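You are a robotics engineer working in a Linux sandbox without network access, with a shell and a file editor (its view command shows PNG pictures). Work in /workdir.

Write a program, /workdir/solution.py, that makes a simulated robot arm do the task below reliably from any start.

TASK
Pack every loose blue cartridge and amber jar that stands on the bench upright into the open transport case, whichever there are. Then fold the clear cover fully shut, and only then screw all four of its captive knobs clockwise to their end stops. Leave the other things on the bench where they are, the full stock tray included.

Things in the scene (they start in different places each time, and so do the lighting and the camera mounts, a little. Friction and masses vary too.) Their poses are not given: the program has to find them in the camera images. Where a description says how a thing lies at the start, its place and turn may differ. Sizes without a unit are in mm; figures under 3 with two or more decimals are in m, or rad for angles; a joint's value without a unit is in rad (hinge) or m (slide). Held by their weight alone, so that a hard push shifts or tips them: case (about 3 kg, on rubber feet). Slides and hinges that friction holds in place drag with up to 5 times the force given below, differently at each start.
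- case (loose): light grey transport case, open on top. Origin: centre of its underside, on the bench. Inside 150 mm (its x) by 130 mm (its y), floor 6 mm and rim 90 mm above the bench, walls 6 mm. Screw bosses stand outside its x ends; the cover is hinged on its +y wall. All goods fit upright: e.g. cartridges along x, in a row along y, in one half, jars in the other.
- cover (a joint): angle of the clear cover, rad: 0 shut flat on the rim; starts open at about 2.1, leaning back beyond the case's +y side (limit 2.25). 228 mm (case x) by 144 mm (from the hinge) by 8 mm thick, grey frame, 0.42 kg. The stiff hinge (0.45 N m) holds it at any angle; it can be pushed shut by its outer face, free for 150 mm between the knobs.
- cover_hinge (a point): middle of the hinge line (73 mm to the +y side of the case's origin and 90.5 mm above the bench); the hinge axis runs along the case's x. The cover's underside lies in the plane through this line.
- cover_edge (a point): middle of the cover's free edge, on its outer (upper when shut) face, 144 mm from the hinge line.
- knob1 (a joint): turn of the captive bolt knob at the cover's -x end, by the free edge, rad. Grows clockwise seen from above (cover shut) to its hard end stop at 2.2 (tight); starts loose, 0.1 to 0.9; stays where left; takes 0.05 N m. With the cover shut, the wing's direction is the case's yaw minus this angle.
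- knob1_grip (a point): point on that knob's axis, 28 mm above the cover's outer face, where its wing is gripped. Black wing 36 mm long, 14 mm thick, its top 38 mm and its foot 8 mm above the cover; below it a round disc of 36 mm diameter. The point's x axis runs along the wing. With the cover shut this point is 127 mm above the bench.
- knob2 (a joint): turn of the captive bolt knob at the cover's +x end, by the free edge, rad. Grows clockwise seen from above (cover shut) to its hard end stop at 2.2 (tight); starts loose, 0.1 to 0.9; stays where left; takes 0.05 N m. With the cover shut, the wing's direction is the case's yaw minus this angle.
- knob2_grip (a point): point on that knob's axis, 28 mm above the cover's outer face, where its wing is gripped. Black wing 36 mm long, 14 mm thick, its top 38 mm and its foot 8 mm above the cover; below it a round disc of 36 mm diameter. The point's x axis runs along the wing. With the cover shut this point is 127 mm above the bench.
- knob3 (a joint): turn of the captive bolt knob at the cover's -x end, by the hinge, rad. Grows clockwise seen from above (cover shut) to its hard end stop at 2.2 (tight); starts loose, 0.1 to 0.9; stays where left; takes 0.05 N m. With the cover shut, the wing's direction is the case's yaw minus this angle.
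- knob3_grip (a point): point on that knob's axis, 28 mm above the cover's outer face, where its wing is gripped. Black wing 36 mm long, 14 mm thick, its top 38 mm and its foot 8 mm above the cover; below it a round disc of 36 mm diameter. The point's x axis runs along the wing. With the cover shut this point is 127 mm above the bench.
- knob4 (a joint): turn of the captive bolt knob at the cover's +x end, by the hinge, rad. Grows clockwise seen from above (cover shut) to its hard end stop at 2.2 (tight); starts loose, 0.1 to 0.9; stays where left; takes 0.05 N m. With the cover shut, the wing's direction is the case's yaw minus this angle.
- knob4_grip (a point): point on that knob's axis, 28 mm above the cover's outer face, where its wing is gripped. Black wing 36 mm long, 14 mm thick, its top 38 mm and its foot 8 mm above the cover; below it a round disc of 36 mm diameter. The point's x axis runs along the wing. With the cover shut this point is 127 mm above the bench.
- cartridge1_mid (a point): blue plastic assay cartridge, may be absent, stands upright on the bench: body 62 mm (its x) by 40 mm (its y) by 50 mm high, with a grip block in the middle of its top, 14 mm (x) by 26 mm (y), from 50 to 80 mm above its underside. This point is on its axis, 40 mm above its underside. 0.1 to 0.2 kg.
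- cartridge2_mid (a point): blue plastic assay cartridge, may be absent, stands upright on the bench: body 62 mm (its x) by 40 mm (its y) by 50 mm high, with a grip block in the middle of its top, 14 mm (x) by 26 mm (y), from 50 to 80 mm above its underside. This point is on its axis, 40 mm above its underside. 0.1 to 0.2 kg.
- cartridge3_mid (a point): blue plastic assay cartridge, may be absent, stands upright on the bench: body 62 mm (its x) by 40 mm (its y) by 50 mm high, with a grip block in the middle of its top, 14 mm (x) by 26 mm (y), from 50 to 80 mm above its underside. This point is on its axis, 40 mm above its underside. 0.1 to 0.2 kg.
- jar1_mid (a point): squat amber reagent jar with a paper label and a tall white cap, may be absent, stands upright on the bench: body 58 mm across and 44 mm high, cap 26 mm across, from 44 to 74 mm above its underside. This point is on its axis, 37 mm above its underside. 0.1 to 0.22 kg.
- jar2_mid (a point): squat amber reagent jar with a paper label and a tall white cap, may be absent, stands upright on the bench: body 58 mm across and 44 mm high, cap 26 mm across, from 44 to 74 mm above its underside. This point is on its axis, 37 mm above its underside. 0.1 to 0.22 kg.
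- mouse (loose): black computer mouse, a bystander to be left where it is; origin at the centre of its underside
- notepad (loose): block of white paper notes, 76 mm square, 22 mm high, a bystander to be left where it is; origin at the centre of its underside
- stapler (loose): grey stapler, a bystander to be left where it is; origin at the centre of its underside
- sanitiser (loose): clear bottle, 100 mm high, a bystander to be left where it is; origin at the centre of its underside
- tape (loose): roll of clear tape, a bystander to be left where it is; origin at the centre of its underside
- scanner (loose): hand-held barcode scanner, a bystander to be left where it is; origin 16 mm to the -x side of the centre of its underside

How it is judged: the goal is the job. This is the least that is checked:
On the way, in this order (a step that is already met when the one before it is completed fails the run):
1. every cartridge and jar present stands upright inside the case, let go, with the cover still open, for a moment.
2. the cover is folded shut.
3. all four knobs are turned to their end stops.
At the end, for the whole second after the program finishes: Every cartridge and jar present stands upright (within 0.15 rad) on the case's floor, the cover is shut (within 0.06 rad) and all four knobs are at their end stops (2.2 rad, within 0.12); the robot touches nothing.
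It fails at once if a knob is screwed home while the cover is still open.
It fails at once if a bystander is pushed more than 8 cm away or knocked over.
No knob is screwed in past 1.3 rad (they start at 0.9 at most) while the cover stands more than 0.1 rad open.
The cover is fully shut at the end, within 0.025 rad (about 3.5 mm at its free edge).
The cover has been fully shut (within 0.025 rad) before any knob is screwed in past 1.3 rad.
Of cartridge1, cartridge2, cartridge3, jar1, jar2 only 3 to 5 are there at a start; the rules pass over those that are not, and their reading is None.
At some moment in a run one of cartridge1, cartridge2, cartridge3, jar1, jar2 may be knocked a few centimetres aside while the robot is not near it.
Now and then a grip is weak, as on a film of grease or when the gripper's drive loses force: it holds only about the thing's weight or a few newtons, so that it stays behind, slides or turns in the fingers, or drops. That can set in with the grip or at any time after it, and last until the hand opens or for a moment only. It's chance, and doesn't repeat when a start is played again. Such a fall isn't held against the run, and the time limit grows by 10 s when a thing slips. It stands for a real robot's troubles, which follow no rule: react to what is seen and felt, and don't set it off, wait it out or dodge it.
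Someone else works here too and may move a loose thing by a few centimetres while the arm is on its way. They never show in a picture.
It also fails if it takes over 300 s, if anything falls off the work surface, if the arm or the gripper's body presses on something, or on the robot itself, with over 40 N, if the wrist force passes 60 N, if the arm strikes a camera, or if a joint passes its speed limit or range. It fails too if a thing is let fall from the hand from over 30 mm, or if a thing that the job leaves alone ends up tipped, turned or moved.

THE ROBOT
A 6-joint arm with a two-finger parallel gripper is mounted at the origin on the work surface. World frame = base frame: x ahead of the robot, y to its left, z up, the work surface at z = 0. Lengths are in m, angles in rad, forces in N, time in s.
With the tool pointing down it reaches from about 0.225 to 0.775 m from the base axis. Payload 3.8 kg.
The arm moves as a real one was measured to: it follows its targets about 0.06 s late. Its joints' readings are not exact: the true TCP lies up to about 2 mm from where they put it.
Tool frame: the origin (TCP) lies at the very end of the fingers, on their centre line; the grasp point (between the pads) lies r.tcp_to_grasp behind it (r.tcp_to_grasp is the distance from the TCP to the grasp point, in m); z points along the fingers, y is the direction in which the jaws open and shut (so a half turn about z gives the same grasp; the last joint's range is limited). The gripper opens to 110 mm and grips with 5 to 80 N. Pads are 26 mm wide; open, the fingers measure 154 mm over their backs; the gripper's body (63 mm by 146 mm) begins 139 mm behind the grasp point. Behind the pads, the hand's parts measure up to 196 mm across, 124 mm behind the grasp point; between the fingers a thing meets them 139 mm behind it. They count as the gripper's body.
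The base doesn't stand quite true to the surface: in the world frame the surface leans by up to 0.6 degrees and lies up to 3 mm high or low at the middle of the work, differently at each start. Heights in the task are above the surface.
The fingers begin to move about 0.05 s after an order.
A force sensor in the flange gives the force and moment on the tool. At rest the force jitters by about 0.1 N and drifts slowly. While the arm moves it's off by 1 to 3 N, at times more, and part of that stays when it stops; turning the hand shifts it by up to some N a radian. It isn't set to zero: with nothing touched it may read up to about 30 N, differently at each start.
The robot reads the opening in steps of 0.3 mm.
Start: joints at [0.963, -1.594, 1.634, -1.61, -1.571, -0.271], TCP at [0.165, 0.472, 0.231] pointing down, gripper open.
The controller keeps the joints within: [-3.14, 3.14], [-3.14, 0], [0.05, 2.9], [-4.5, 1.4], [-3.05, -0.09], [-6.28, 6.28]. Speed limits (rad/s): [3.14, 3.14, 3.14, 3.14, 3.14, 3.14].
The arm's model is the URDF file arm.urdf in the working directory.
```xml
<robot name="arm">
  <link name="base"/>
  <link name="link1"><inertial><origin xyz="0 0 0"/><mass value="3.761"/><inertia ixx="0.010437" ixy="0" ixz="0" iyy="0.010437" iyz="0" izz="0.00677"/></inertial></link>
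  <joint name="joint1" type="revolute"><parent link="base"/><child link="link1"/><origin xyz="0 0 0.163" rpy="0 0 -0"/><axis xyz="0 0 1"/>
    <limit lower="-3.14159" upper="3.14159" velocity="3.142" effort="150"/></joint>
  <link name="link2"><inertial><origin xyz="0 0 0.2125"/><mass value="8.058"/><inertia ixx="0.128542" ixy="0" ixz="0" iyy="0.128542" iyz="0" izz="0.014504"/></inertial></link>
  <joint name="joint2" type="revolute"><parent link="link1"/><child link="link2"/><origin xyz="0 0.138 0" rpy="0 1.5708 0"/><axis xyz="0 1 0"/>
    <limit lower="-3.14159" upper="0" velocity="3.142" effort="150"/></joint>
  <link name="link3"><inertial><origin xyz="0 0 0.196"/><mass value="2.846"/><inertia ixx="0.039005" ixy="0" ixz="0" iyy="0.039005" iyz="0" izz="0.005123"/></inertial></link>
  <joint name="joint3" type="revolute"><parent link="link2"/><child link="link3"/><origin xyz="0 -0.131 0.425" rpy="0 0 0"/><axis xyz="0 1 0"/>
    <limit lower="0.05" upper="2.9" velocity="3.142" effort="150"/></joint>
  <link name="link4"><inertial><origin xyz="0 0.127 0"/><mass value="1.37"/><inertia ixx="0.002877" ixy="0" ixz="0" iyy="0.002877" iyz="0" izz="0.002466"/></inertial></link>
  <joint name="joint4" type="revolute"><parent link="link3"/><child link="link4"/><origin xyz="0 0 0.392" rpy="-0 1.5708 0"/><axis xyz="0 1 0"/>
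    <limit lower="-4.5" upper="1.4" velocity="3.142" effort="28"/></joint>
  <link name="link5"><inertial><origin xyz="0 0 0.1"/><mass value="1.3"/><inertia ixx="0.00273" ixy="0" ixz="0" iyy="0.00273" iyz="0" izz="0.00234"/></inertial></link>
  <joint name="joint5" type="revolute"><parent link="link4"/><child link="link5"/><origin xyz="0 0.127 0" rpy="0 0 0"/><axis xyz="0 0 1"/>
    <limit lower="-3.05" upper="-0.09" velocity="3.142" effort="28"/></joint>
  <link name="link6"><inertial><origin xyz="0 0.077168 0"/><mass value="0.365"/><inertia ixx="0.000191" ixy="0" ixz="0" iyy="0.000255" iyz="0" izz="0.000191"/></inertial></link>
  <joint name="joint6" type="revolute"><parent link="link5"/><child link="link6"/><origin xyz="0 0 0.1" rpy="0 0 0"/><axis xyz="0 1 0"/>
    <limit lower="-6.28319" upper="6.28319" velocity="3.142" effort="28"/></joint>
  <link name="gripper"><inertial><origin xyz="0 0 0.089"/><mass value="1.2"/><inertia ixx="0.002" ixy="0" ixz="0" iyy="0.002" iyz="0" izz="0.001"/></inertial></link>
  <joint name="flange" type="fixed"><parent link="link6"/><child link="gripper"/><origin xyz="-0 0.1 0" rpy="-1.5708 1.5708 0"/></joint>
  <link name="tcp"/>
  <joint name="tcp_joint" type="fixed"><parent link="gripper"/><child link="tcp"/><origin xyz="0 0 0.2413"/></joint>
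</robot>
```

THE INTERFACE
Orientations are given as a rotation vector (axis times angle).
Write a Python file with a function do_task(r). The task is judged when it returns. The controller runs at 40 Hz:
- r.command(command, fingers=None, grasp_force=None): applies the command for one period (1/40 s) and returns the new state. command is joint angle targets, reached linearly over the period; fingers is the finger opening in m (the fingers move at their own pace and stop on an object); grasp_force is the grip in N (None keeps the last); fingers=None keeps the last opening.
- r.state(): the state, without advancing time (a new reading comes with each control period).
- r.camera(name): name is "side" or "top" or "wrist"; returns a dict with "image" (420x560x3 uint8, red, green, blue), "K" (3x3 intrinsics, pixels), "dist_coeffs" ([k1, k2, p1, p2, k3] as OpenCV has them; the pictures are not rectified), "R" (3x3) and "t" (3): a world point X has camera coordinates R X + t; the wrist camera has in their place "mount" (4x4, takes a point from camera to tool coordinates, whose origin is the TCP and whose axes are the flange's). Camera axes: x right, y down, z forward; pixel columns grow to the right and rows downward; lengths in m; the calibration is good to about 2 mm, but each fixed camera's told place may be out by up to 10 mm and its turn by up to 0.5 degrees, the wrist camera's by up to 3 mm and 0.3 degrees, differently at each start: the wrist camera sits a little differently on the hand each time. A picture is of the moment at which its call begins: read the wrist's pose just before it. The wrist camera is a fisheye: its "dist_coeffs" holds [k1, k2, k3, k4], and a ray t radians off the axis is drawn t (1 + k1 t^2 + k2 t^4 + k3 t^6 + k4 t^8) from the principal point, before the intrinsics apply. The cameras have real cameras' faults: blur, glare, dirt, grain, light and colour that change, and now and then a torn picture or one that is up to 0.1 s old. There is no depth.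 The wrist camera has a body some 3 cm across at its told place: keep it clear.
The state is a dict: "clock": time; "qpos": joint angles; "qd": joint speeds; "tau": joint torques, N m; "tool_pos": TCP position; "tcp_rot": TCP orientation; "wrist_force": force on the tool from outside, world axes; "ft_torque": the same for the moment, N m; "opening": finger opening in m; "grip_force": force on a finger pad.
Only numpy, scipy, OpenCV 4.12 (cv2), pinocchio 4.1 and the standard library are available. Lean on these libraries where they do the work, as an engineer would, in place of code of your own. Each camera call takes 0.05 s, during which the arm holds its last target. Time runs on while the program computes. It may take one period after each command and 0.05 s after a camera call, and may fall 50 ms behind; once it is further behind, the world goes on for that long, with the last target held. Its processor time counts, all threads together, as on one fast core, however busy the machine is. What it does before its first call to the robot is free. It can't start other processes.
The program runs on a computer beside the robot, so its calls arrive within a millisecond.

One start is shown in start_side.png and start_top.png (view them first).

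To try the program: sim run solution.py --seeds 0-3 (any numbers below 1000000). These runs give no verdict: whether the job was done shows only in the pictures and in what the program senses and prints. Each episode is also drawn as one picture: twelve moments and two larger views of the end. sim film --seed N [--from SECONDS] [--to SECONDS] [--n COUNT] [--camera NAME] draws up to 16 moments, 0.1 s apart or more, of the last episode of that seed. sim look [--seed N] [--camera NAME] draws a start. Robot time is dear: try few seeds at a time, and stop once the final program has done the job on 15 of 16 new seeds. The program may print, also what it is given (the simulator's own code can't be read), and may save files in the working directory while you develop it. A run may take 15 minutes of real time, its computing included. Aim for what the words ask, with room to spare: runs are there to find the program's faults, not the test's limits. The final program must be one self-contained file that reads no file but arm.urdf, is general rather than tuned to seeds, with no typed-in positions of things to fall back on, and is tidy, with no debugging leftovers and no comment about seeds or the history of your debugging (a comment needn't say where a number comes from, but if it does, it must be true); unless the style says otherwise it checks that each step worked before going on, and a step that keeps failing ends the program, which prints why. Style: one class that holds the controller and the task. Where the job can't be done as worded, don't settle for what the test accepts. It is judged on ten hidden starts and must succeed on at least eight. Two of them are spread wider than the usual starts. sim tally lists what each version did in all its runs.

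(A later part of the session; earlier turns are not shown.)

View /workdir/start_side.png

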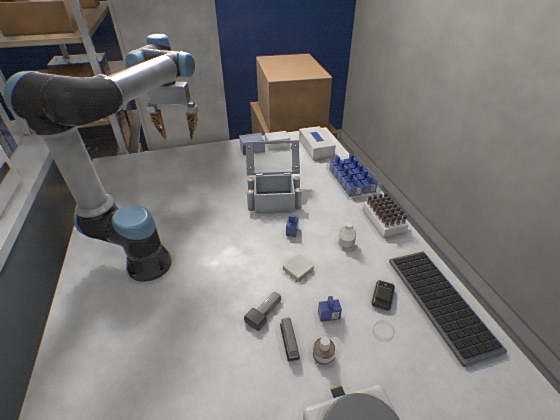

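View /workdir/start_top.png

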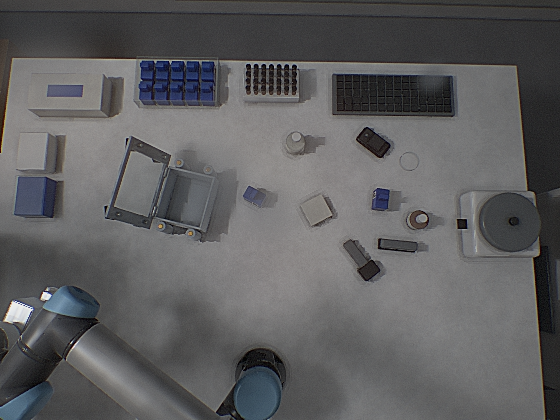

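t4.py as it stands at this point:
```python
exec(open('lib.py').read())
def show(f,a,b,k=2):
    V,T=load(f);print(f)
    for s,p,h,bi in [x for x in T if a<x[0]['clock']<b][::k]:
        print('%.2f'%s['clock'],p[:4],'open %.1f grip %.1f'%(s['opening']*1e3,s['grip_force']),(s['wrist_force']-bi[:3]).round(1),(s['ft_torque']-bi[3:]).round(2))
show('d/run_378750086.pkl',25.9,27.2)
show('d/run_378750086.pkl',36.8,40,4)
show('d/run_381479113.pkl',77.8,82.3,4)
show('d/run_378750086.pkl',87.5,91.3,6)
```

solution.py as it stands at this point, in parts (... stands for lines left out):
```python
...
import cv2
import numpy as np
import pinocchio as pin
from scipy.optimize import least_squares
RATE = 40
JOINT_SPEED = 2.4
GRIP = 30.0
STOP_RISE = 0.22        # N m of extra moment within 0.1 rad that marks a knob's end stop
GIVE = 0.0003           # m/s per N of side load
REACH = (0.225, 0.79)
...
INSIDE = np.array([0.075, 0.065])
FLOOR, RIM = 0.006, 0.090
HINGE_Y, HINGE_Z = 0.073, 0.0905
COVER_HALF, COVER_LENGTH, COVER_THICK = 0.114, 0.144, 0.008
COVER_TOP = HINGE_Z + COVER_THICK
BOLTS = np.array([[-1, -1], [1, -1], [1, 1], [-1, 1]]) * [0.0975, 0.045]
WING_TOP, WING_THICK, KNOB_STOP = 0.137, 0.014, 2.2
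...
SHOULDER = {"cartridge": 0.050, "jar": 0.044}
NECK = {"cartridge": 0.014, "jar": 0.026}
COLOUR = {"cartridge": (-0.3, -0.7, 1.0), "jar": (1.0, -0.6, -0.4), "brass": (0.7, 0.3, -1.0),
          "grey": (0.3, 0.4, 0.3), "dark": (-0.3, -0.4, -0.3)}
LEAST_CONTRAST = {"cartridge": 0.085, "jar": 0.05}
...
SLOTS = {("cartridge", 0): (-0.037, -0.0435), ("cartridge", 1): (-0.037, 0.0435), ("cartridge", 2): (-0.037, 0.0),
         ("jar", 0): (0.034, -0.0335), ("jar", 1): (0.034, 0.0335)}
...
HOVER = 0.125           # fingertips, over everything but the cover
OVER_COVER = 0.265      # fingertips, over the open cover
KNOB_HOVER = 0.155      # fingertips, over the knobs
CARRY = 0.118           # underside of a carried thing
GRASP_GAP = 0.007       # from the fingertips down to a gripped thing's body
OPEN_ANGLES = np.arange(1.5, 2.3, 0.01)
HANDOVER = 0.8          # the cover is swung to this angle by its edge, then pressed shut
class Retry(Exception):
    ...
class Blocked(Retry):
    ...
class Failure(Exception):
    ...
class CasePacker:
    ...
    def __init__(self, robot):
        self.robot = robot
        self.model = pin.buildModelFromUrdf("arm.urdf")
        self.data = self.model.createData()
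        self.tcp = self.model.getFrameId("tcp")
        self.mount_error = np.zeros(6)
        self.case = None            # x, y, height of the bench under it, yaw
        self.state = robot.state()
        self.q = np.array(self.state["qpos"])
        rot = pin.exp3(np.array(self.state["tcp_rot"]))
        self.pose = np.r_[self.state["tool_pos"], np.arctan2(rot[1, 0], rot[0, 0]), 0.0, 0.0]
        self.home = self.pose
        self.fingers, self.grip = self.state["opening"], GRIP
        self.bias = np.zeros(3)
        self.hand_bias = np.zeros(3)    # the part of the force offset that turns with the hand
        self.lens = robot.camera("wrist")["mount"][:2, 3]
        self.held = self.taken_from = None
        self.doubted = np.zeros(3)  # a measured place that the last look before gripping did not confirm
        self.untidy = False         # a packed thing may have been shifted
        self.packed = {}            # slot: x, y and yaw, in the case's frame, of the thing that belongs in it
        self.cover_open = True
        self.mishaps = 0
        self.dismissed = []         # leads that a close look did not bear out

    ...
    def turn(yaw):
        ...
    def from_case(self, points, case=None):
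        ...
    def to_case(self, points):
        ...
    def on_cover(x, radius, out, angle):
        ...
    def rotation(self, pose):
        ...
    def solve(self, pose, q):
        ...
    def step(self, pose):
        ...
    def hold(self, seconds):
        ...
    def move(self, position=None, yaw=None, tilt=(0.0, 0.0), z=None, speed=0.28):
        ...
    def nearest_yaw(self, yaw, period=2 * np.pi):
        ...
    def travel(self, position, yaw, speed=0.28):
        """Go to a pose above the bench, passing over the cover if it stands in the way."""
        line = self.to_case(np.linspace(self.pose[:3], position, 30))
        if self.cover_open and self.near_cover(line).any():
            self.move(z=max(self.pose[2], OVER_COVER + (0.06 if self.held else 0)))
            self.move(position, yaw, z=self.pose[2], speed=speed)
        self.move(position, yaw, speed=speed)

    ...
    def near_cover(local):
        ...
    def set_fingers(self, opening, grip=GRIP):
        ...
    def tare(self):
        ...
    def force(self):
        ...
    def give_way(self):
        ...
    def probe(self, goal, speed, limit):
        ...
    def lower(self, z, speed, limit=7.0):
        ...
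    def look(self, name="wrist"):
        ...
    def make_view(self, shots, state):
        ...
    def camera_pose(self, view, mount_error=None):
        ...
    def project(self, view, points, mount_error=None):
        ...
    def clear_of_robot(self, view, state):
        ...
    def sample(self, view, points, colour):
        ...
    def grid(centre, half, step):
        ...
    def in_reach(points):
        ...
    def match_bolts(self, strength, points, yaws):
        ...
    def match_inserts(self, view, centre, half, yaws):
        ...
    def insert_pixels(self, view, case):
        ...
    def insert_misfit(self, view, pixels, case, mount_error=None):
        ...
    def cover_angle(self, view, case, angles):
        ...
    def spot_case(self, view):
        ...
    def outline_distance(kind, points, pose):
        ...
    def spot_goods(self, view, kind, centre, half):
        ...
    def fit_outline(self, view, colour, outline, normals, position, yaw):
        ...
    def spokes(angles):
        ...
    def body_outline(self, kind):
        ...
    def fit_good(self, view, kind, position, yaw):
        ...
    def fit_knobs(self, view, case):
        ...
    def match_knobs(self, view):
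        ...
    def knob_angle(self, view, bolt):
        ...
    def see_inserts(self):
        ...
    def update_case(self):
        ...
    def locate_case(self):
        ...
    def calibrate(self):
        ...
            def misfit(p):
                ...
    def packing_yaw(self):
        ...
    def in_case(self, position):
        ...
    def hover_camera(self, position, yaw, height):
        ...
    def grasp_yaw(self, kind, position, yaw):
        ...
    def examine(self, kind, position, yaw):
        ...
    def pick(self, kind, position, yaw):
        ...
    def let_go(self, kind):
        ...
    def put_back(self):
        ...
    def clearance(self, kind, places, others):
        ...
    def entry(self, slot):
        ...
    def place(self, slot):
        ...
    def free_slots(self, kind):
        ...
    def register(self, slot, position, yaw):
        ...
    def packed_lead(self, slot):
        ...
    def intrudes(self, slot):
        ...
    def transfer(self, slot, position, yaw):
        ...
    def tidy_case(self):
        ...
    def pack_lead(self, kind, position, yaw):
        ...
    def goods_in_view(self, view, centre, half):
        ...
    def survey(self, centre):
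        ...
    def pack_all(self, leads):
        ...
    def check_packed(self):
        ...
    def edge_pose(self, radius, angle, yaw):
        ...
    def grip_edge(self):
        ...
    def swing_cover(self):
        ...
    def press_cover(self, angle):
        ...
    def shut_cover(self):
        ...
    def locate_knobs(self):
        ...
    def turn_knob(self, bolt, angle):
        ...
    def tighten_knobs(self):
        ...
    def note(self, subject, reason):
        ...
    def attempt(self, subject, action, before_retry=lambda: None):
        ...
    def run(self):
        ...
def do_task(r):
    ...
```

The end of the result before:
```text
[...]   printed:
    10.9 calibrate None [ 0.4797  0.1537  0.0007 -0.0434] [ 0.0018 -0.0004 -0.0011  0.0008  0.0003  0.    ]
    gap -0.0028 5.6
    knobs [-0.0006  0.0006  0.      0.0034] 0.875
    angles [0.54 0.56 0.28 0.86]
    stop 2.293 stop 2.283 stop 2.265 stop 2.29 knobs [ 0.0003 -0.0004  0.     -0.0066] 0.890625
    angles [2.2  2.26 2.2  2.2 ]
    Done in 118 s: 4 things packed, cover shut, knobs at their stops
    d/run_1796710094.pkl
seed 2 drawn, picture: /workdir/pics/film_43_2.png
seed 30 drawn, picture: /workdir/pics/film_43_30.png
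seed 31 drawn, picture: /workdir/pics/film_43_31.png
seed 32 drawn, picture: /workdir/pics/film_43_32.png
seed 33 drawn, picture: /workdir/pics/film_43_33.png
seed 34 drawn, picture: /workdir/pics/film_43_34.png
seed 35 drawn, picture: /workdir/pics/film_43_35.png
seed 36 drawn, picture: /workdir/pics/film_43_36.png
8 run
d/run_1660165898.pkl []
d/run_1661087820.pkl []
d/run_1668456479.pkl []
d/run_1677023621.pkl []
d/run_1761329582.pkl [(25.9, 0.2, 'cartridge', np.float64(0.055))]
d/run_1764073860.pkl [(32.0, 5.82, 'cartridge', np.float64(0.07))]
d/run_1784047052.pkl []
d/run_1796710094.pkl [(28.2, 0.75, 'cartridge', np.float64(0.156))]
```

```bash
cd /workdir; cat > t7.py <<'E'
exec(open('lib.py').read())
def show(f,a,b,k=2):
    V,T=load(f);print(f)
    for s,p,h,bi in [x for x in T if a<x[0]['clock']<b][::k]:
        print('%.2f'%s['clock'],p[:3].round(3),'open %.1f grip %.1f'%(s['opening']*1e3,s['grip_force']))
show('d/run_1677023621.pkl',26.7,27.9,3)
show('d/run_1761329582.pkl',25.8,26.7,3)
show('d/run_1796710094.pkl',28.0,29.2,2)
show('d/run_1764073860.pkl',31.9,33,3)
def at(V,t): return min(V,key=lambda w:abs(w['state']['clock']+.15-t))
V,T=load('d/run_1661087820.pkl');w=at(V,47.4);v=use(w);I=[crop(v,w=140)]
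pos=np.r_[w['state']['tool_pos'][:2],P.case[2]];LEAST_CONTRAST['jar']=.02;print([(s[0],s[1]-pos) for s in P.spot_goods(v,'jar',pos,.09)])
for f in sorted(glob.glob('d/run_*')):
    V,T=load(f);I.append(crop(use(V[-1]),y=180))
sheet(I,3)
E
python3 t7.py
```

View /workdir/m.png

```text
d/run_1677023621.pkl
26.72 [ 0.545 -0.172  0.067] open 45.9 grip 0.0
26.79 [ 0.545 -0.172  0.062] open 45.9 grip 0.0
26.87 [ 0.545 -0.172  0.058] open 45.9 grip 0.0
26.94 [ 0.545 -0.172  0.054] open 45.9 grip 0.0
27.02 [ 0.545 -0.172  0.052] open 45.9 grip 0.0
27.09 [ 0.545 -0.172  0.052] open 37.0 grip 0.0
27.17 [ 0.545 -0.172  0.052] open 23.1 grip 30.0
27.24 [ 0.545 -0.172  0.052] open 23.1 grip 30.0
27.32 [ 0.545 -0.172  0.052] open 23.1 grip 30.0
27.39 [ 0.545 -0.172  0.058] open 22.5 grip 21.8
27.47 [ 0.545 -0.172  0.066] open 22.2 grip 21.3
27.54 [ 0.545 -0.172  0.067] open 21.3 grip 21.3
27.62 [ 0.545 -0.172  0.072] open 21.3 grip 21.2
27.69 [ 0.545 -0.172  0.087] open 19.5 grip 21.1
27.77 [ 0.545 -0.172  0.094] open 5.0 grip 0.0
27.84 [ 0.545 -0.172  0.094] open 22.2 grip 0.0
d/run_1761329582.pkl
25.81 [ 0.524 -0.183  0.054] open 11.8 grip 30.0
25.88 [ 0.524 -0.183  0.054] open 11.8 grip 30.0
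25.96 [ 0.524 -0.183  0.057] open 12.7 grip 15.4
26.03 [ 0.524 -0.183  0.066] open 12.7 grip 14.1
26.11 [ 0.524 -0.183  0.069] open 11.8 grip 14.0
26.18 [ 0.524 -0.183  0.069] open 11.2 grip 14.0
26.26 [ 0.524 -0.183  0.069] open 11.2 grip 14.0
26.33 [ 0.524 -0.183  0.069] open 11.2 grip 14.0
26.41 [ 0.524 -0.183  0.071] open 11.2 grip 14.0
26.48 [ 0.524 -0.183  0.075] open 10.7 grip 14.0
26.56 [ 0.524 -0.183  0.08 ] open 5.9 grip 1.0
26.63 [ 0.524 -0.183  0.08 ] open 5.0 grip 0.0
d/run_1796710094.pkl
28.02 [ 0.436 -0.149  0.099] open 11.8 grip 30.0
28.07 [ 0.436 -0.149  0.116] open 11.8 grip 30.0
28.12 [ 0.436 -0.149  0.133] open 11.8 grip 30.0
28.17 [ 0.436 -0.149  0.149] open 12.1 grip 24.3
28.22 [ 0.436 -0.149  0.162] open 12.7 grip 16.3
28.27 [ 0.436 -0.149  0.171] open 12.7 grip 15.5
28.32 [ 0.436 -0.149  0.175] open 12.7 grip 15.4
28.37 [ 0.436 -0.149  0.176] open 12.7 grip 15.3
28.42 [ 0.436 -0.149  0.176] open 12.7 grip 15.3
28.47 [ 0.436 -0.148  0.176] open 12.7 grip 15.3
28.52 [ 0.436 -0.146  0.176] open 12.7 grip 15.3
28.57 [ 0.436 -0.142  0.176] open 12.7 grip 15.3
28.62 [ 0.437 -0.136  0.176] open 12.7 grip 15.3
28.67 [ 0.437 -0.128  0.176] open 12.7 grip 15.3
28.72 [ 0.437 -0.118  0.176] open 12.7 grip 15.3
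28.77 [ 0.437 -0.106  0.176] open 12.7 grip 15.3
28.82 [ 0.438 -0.091  0.176] open 12.7 grip 15.3
28.87 [ 0.438 -0.075  0.176] open 12.7 grip 15.3
28.92 [ 0.439 -0.057  0.176] open 12.7 grip 15.3
28.97 [ 0.439 -0.037  0.176] open 12.7 grip 15.3
29.02 [ 0.44  -0.016  0.176] open 12.7 grip 15.3
29.07 [0.441 0.005 0.176] open 12.7 grip 15.3
29.12 [0.441 0.026 0.176] open 12.7 grip 15.3
29.17 [0.442 0.048 0.176] open 12.7 grip 15.3
d/run_1764073860.pkl
31.91 [0.474 0.061 0.07 ] open 11.8 grip 30.0
31.98 [0.474 0.061 0.07 ] open 11.8 grip 30.0
32.06 [0.474 0.061 0.07 ] open 13.0 grip 13.0
32.13 [0.474 0.061 0.069] open 11.5 grip 30.0
32.21 [0.474 0.061 0.068] open 11.5 grip 30.0
32.28 [0.474 0.061 0.067] open 11.5 grip 30.0
32.36 [0.474 0.061 0.066] open 11.5 grip 30.0
32.43 [0.474 0.061 0.066] open 11.5 grip 30.0
32.51 [0.474 0.061 0.066] open 14.5 grip 0.0
32.58 [0.474 0.061 0.066] open 23.7 grip 0.0
32.66 [0.474 0.061 0.066] open 25.5 grip 0.0
32.73 [0.474 0.061 0.066] open 25.8 grip 0.0
32.81 [0.474 0.061 0.066] open 26.0 grip 0.0
32.88 [0.474 0.061 0.066] open 26.0 grip 0.0
32.96 [0.474 0.061 0.066] open 26.0 grip 0.0
[(np.float32(0.047324922), array([0., 0., 0.]))]
```

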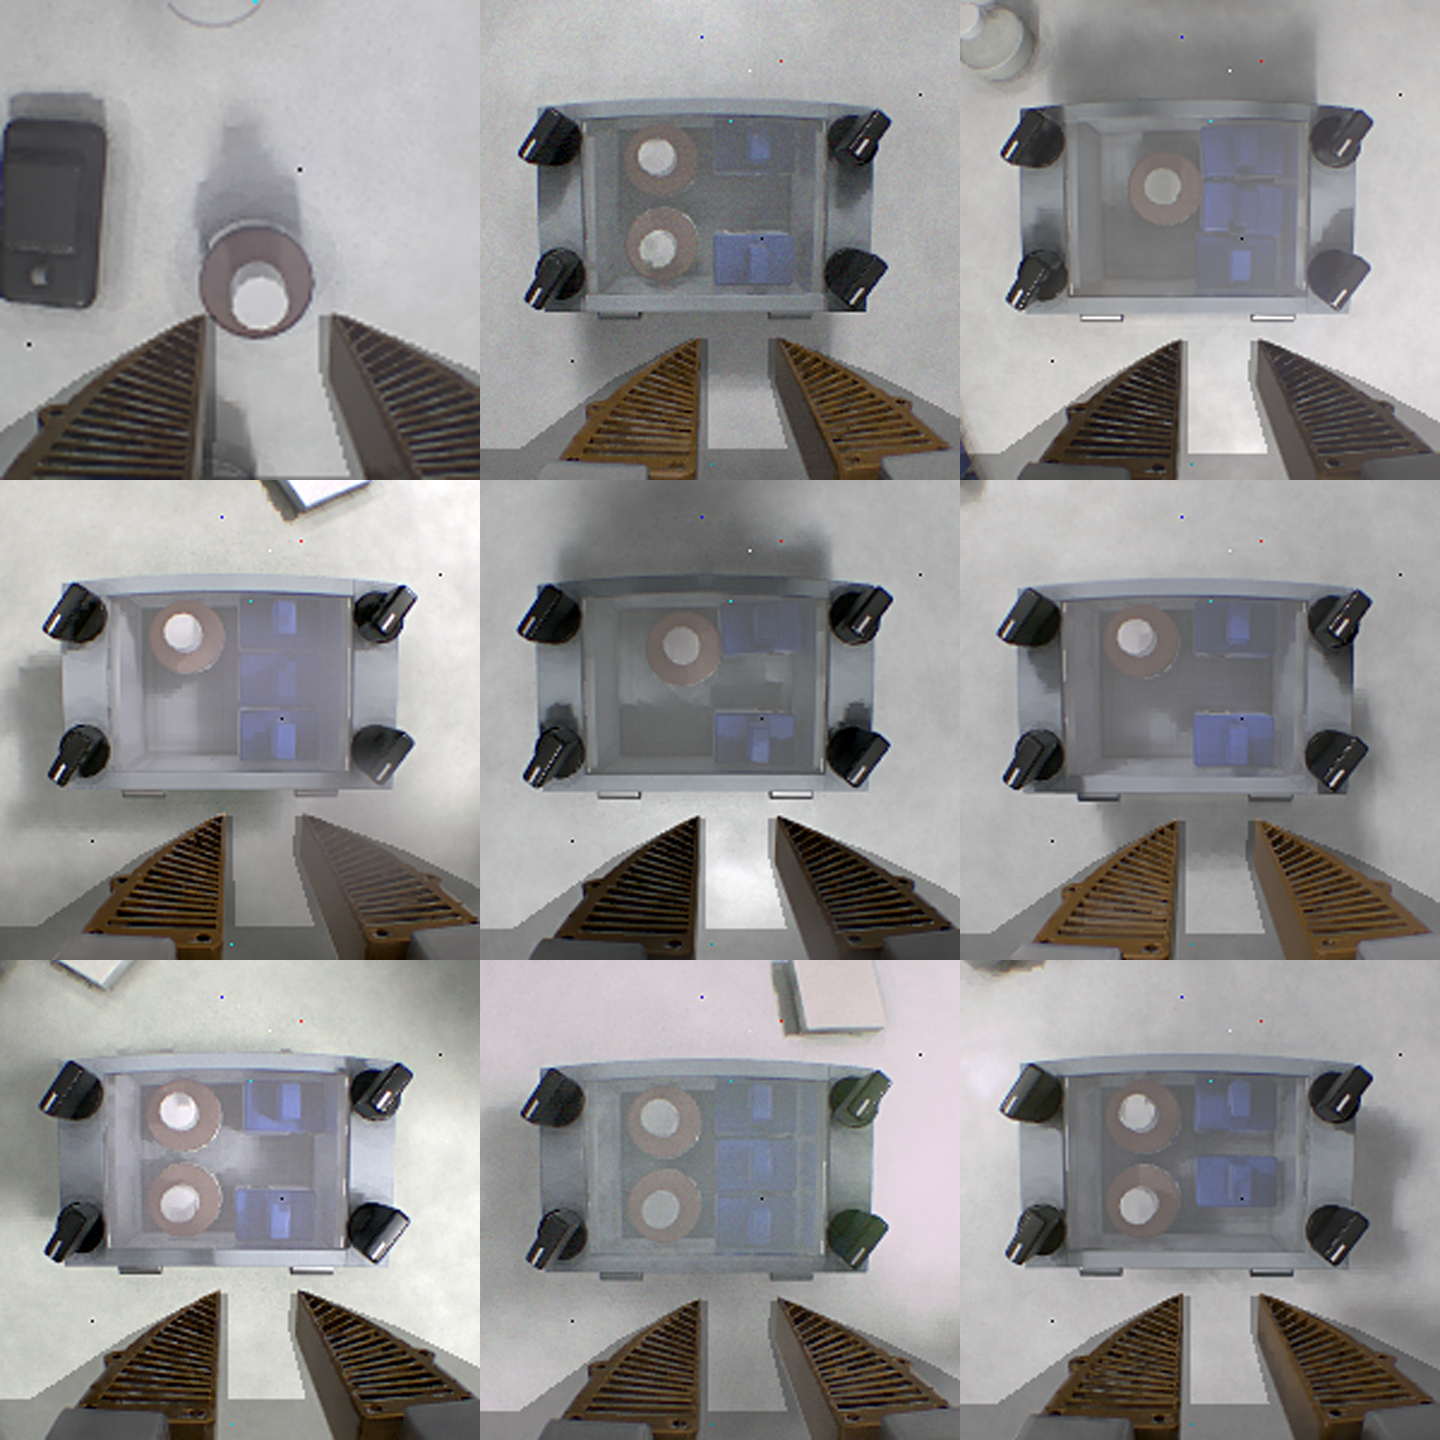

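```bash
cd /workdir; cat > t8.py <<'E'
exec(open('lib.py').read())
print('side fallback')
for f in sorted(glob.glob('d/top_*')):
    L=load(f);a=P.spot_case(P.make_view(L[:3],st));b=P.spot_case(P.make_view([L[5]]*3,st));print((a-b).round(2)[[0,1,3]],end=' ')
print()
LEAST_CONTRAST['jar']=.02
for f in sorted(glob.glob('d/run_*')):
    V,T=load(f);c=V[7]['case'];vs=[use(w) for w in V[2:6]];P.mount_error=V[7]['me']
    print(f,'side',[round(float(sum(P.cover_angle(v,cc,OPEN_ANGLES)[1] for v in vs)),2) for cc in (c,c+[0,0,0,np.pi])],'angles',[round(P.cover_angle(v,c,OPEN_ANGLES)[0],2) for v in vs],end=' ')
    W=[w for w in V if w['cover_open']];v=use(W[-1]);print(np.round(P.cover_angle(v,P.case,OPEN_ANGLES),2),'wristspot',(P.spot_case(use(V[1]))-c).round(2))
    o=[]
    for w in V[6:]:
        if w['held'] or not w['cover_open'] or 'mount' not in w['shots'][0]: continue
        v=use(w);b=np.r_[P.camera_pose(v)[0][:2],P.case[2]]
        for s,p,y in P.spot_goods(v,'jar',b,.13):
            p2,_,sh=P.fit_good(v,'jar',p,y)
            if sh>.6:
                g=P.grid(p2+[0,0,.06],.03,.002);I=P.sample(v,g,'grey')[0];r=np.linalg.norm(g[...,:2]-p2[:2],axis=-1)
                o.append((round(float(s),3),round(float(sh),2),round(float(np.median(I[r<.008])/np.median(I[(r>.017)&(r<.025)])),2),round(float(np.linalg.norm(p2-b)),2)))
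    print('   ',o)
print('reach')
P.held=None;bad=0;worst=[9,0]
P.pose=np.r_[.165,.472,.231,-1.907,0,0]
for x in (.36,.45,.55,.62,.66):
  for y in (-.08,.1,.3,.38):
    for yaw in (-.5,0,.5):
      for sgn in (0,1):
        P.case=np.array([x,y,0,yaw]);q=st['qpos'];hy=yaw-np.pi*sgn
        poses=[np.r_[P.from_case([0,.11,OVER_COVER]),hy,0,0]]+[P.edge_pose(.169,a,hy) for a in (2.25,)]+[P.edge_pose(.122,a,hy) for a in (2.25,1.8,1.3,.8)]+[P.edge_pose(.169,.8,hy)]
        cur=P.pose
        try:
            for p in poses:
                for u in np.linspace(0,1,20): q=P.solve(cur+u*(p-cur),q);assert (q>P.model.lowerPositionLimit).all() and (q<P.model.upperPositionLimit).all()
                cur=p
        except Exception as e:
            if sgn==0: print(x,y,yaw,type(e).__name__,p[4].round(2),end=' | ')
E
python3 t8.py
```

```text
side fallback
Traceback (most recent call last):
  File "/workdir/t8.py", line 4, in <module>
    L=load(f);a=P.spot_case(P.make_view(L[:3],st));b=P.spot_case(P.make_view([L[5]]*3,st));print((a-b).round(2)[[0,1,3]],end=' ')
                            ~~~~~~~~~~~^^^^^^^^^^
  File "<string>", line 228, in make_view
KeyError: 'wrist_force'
```

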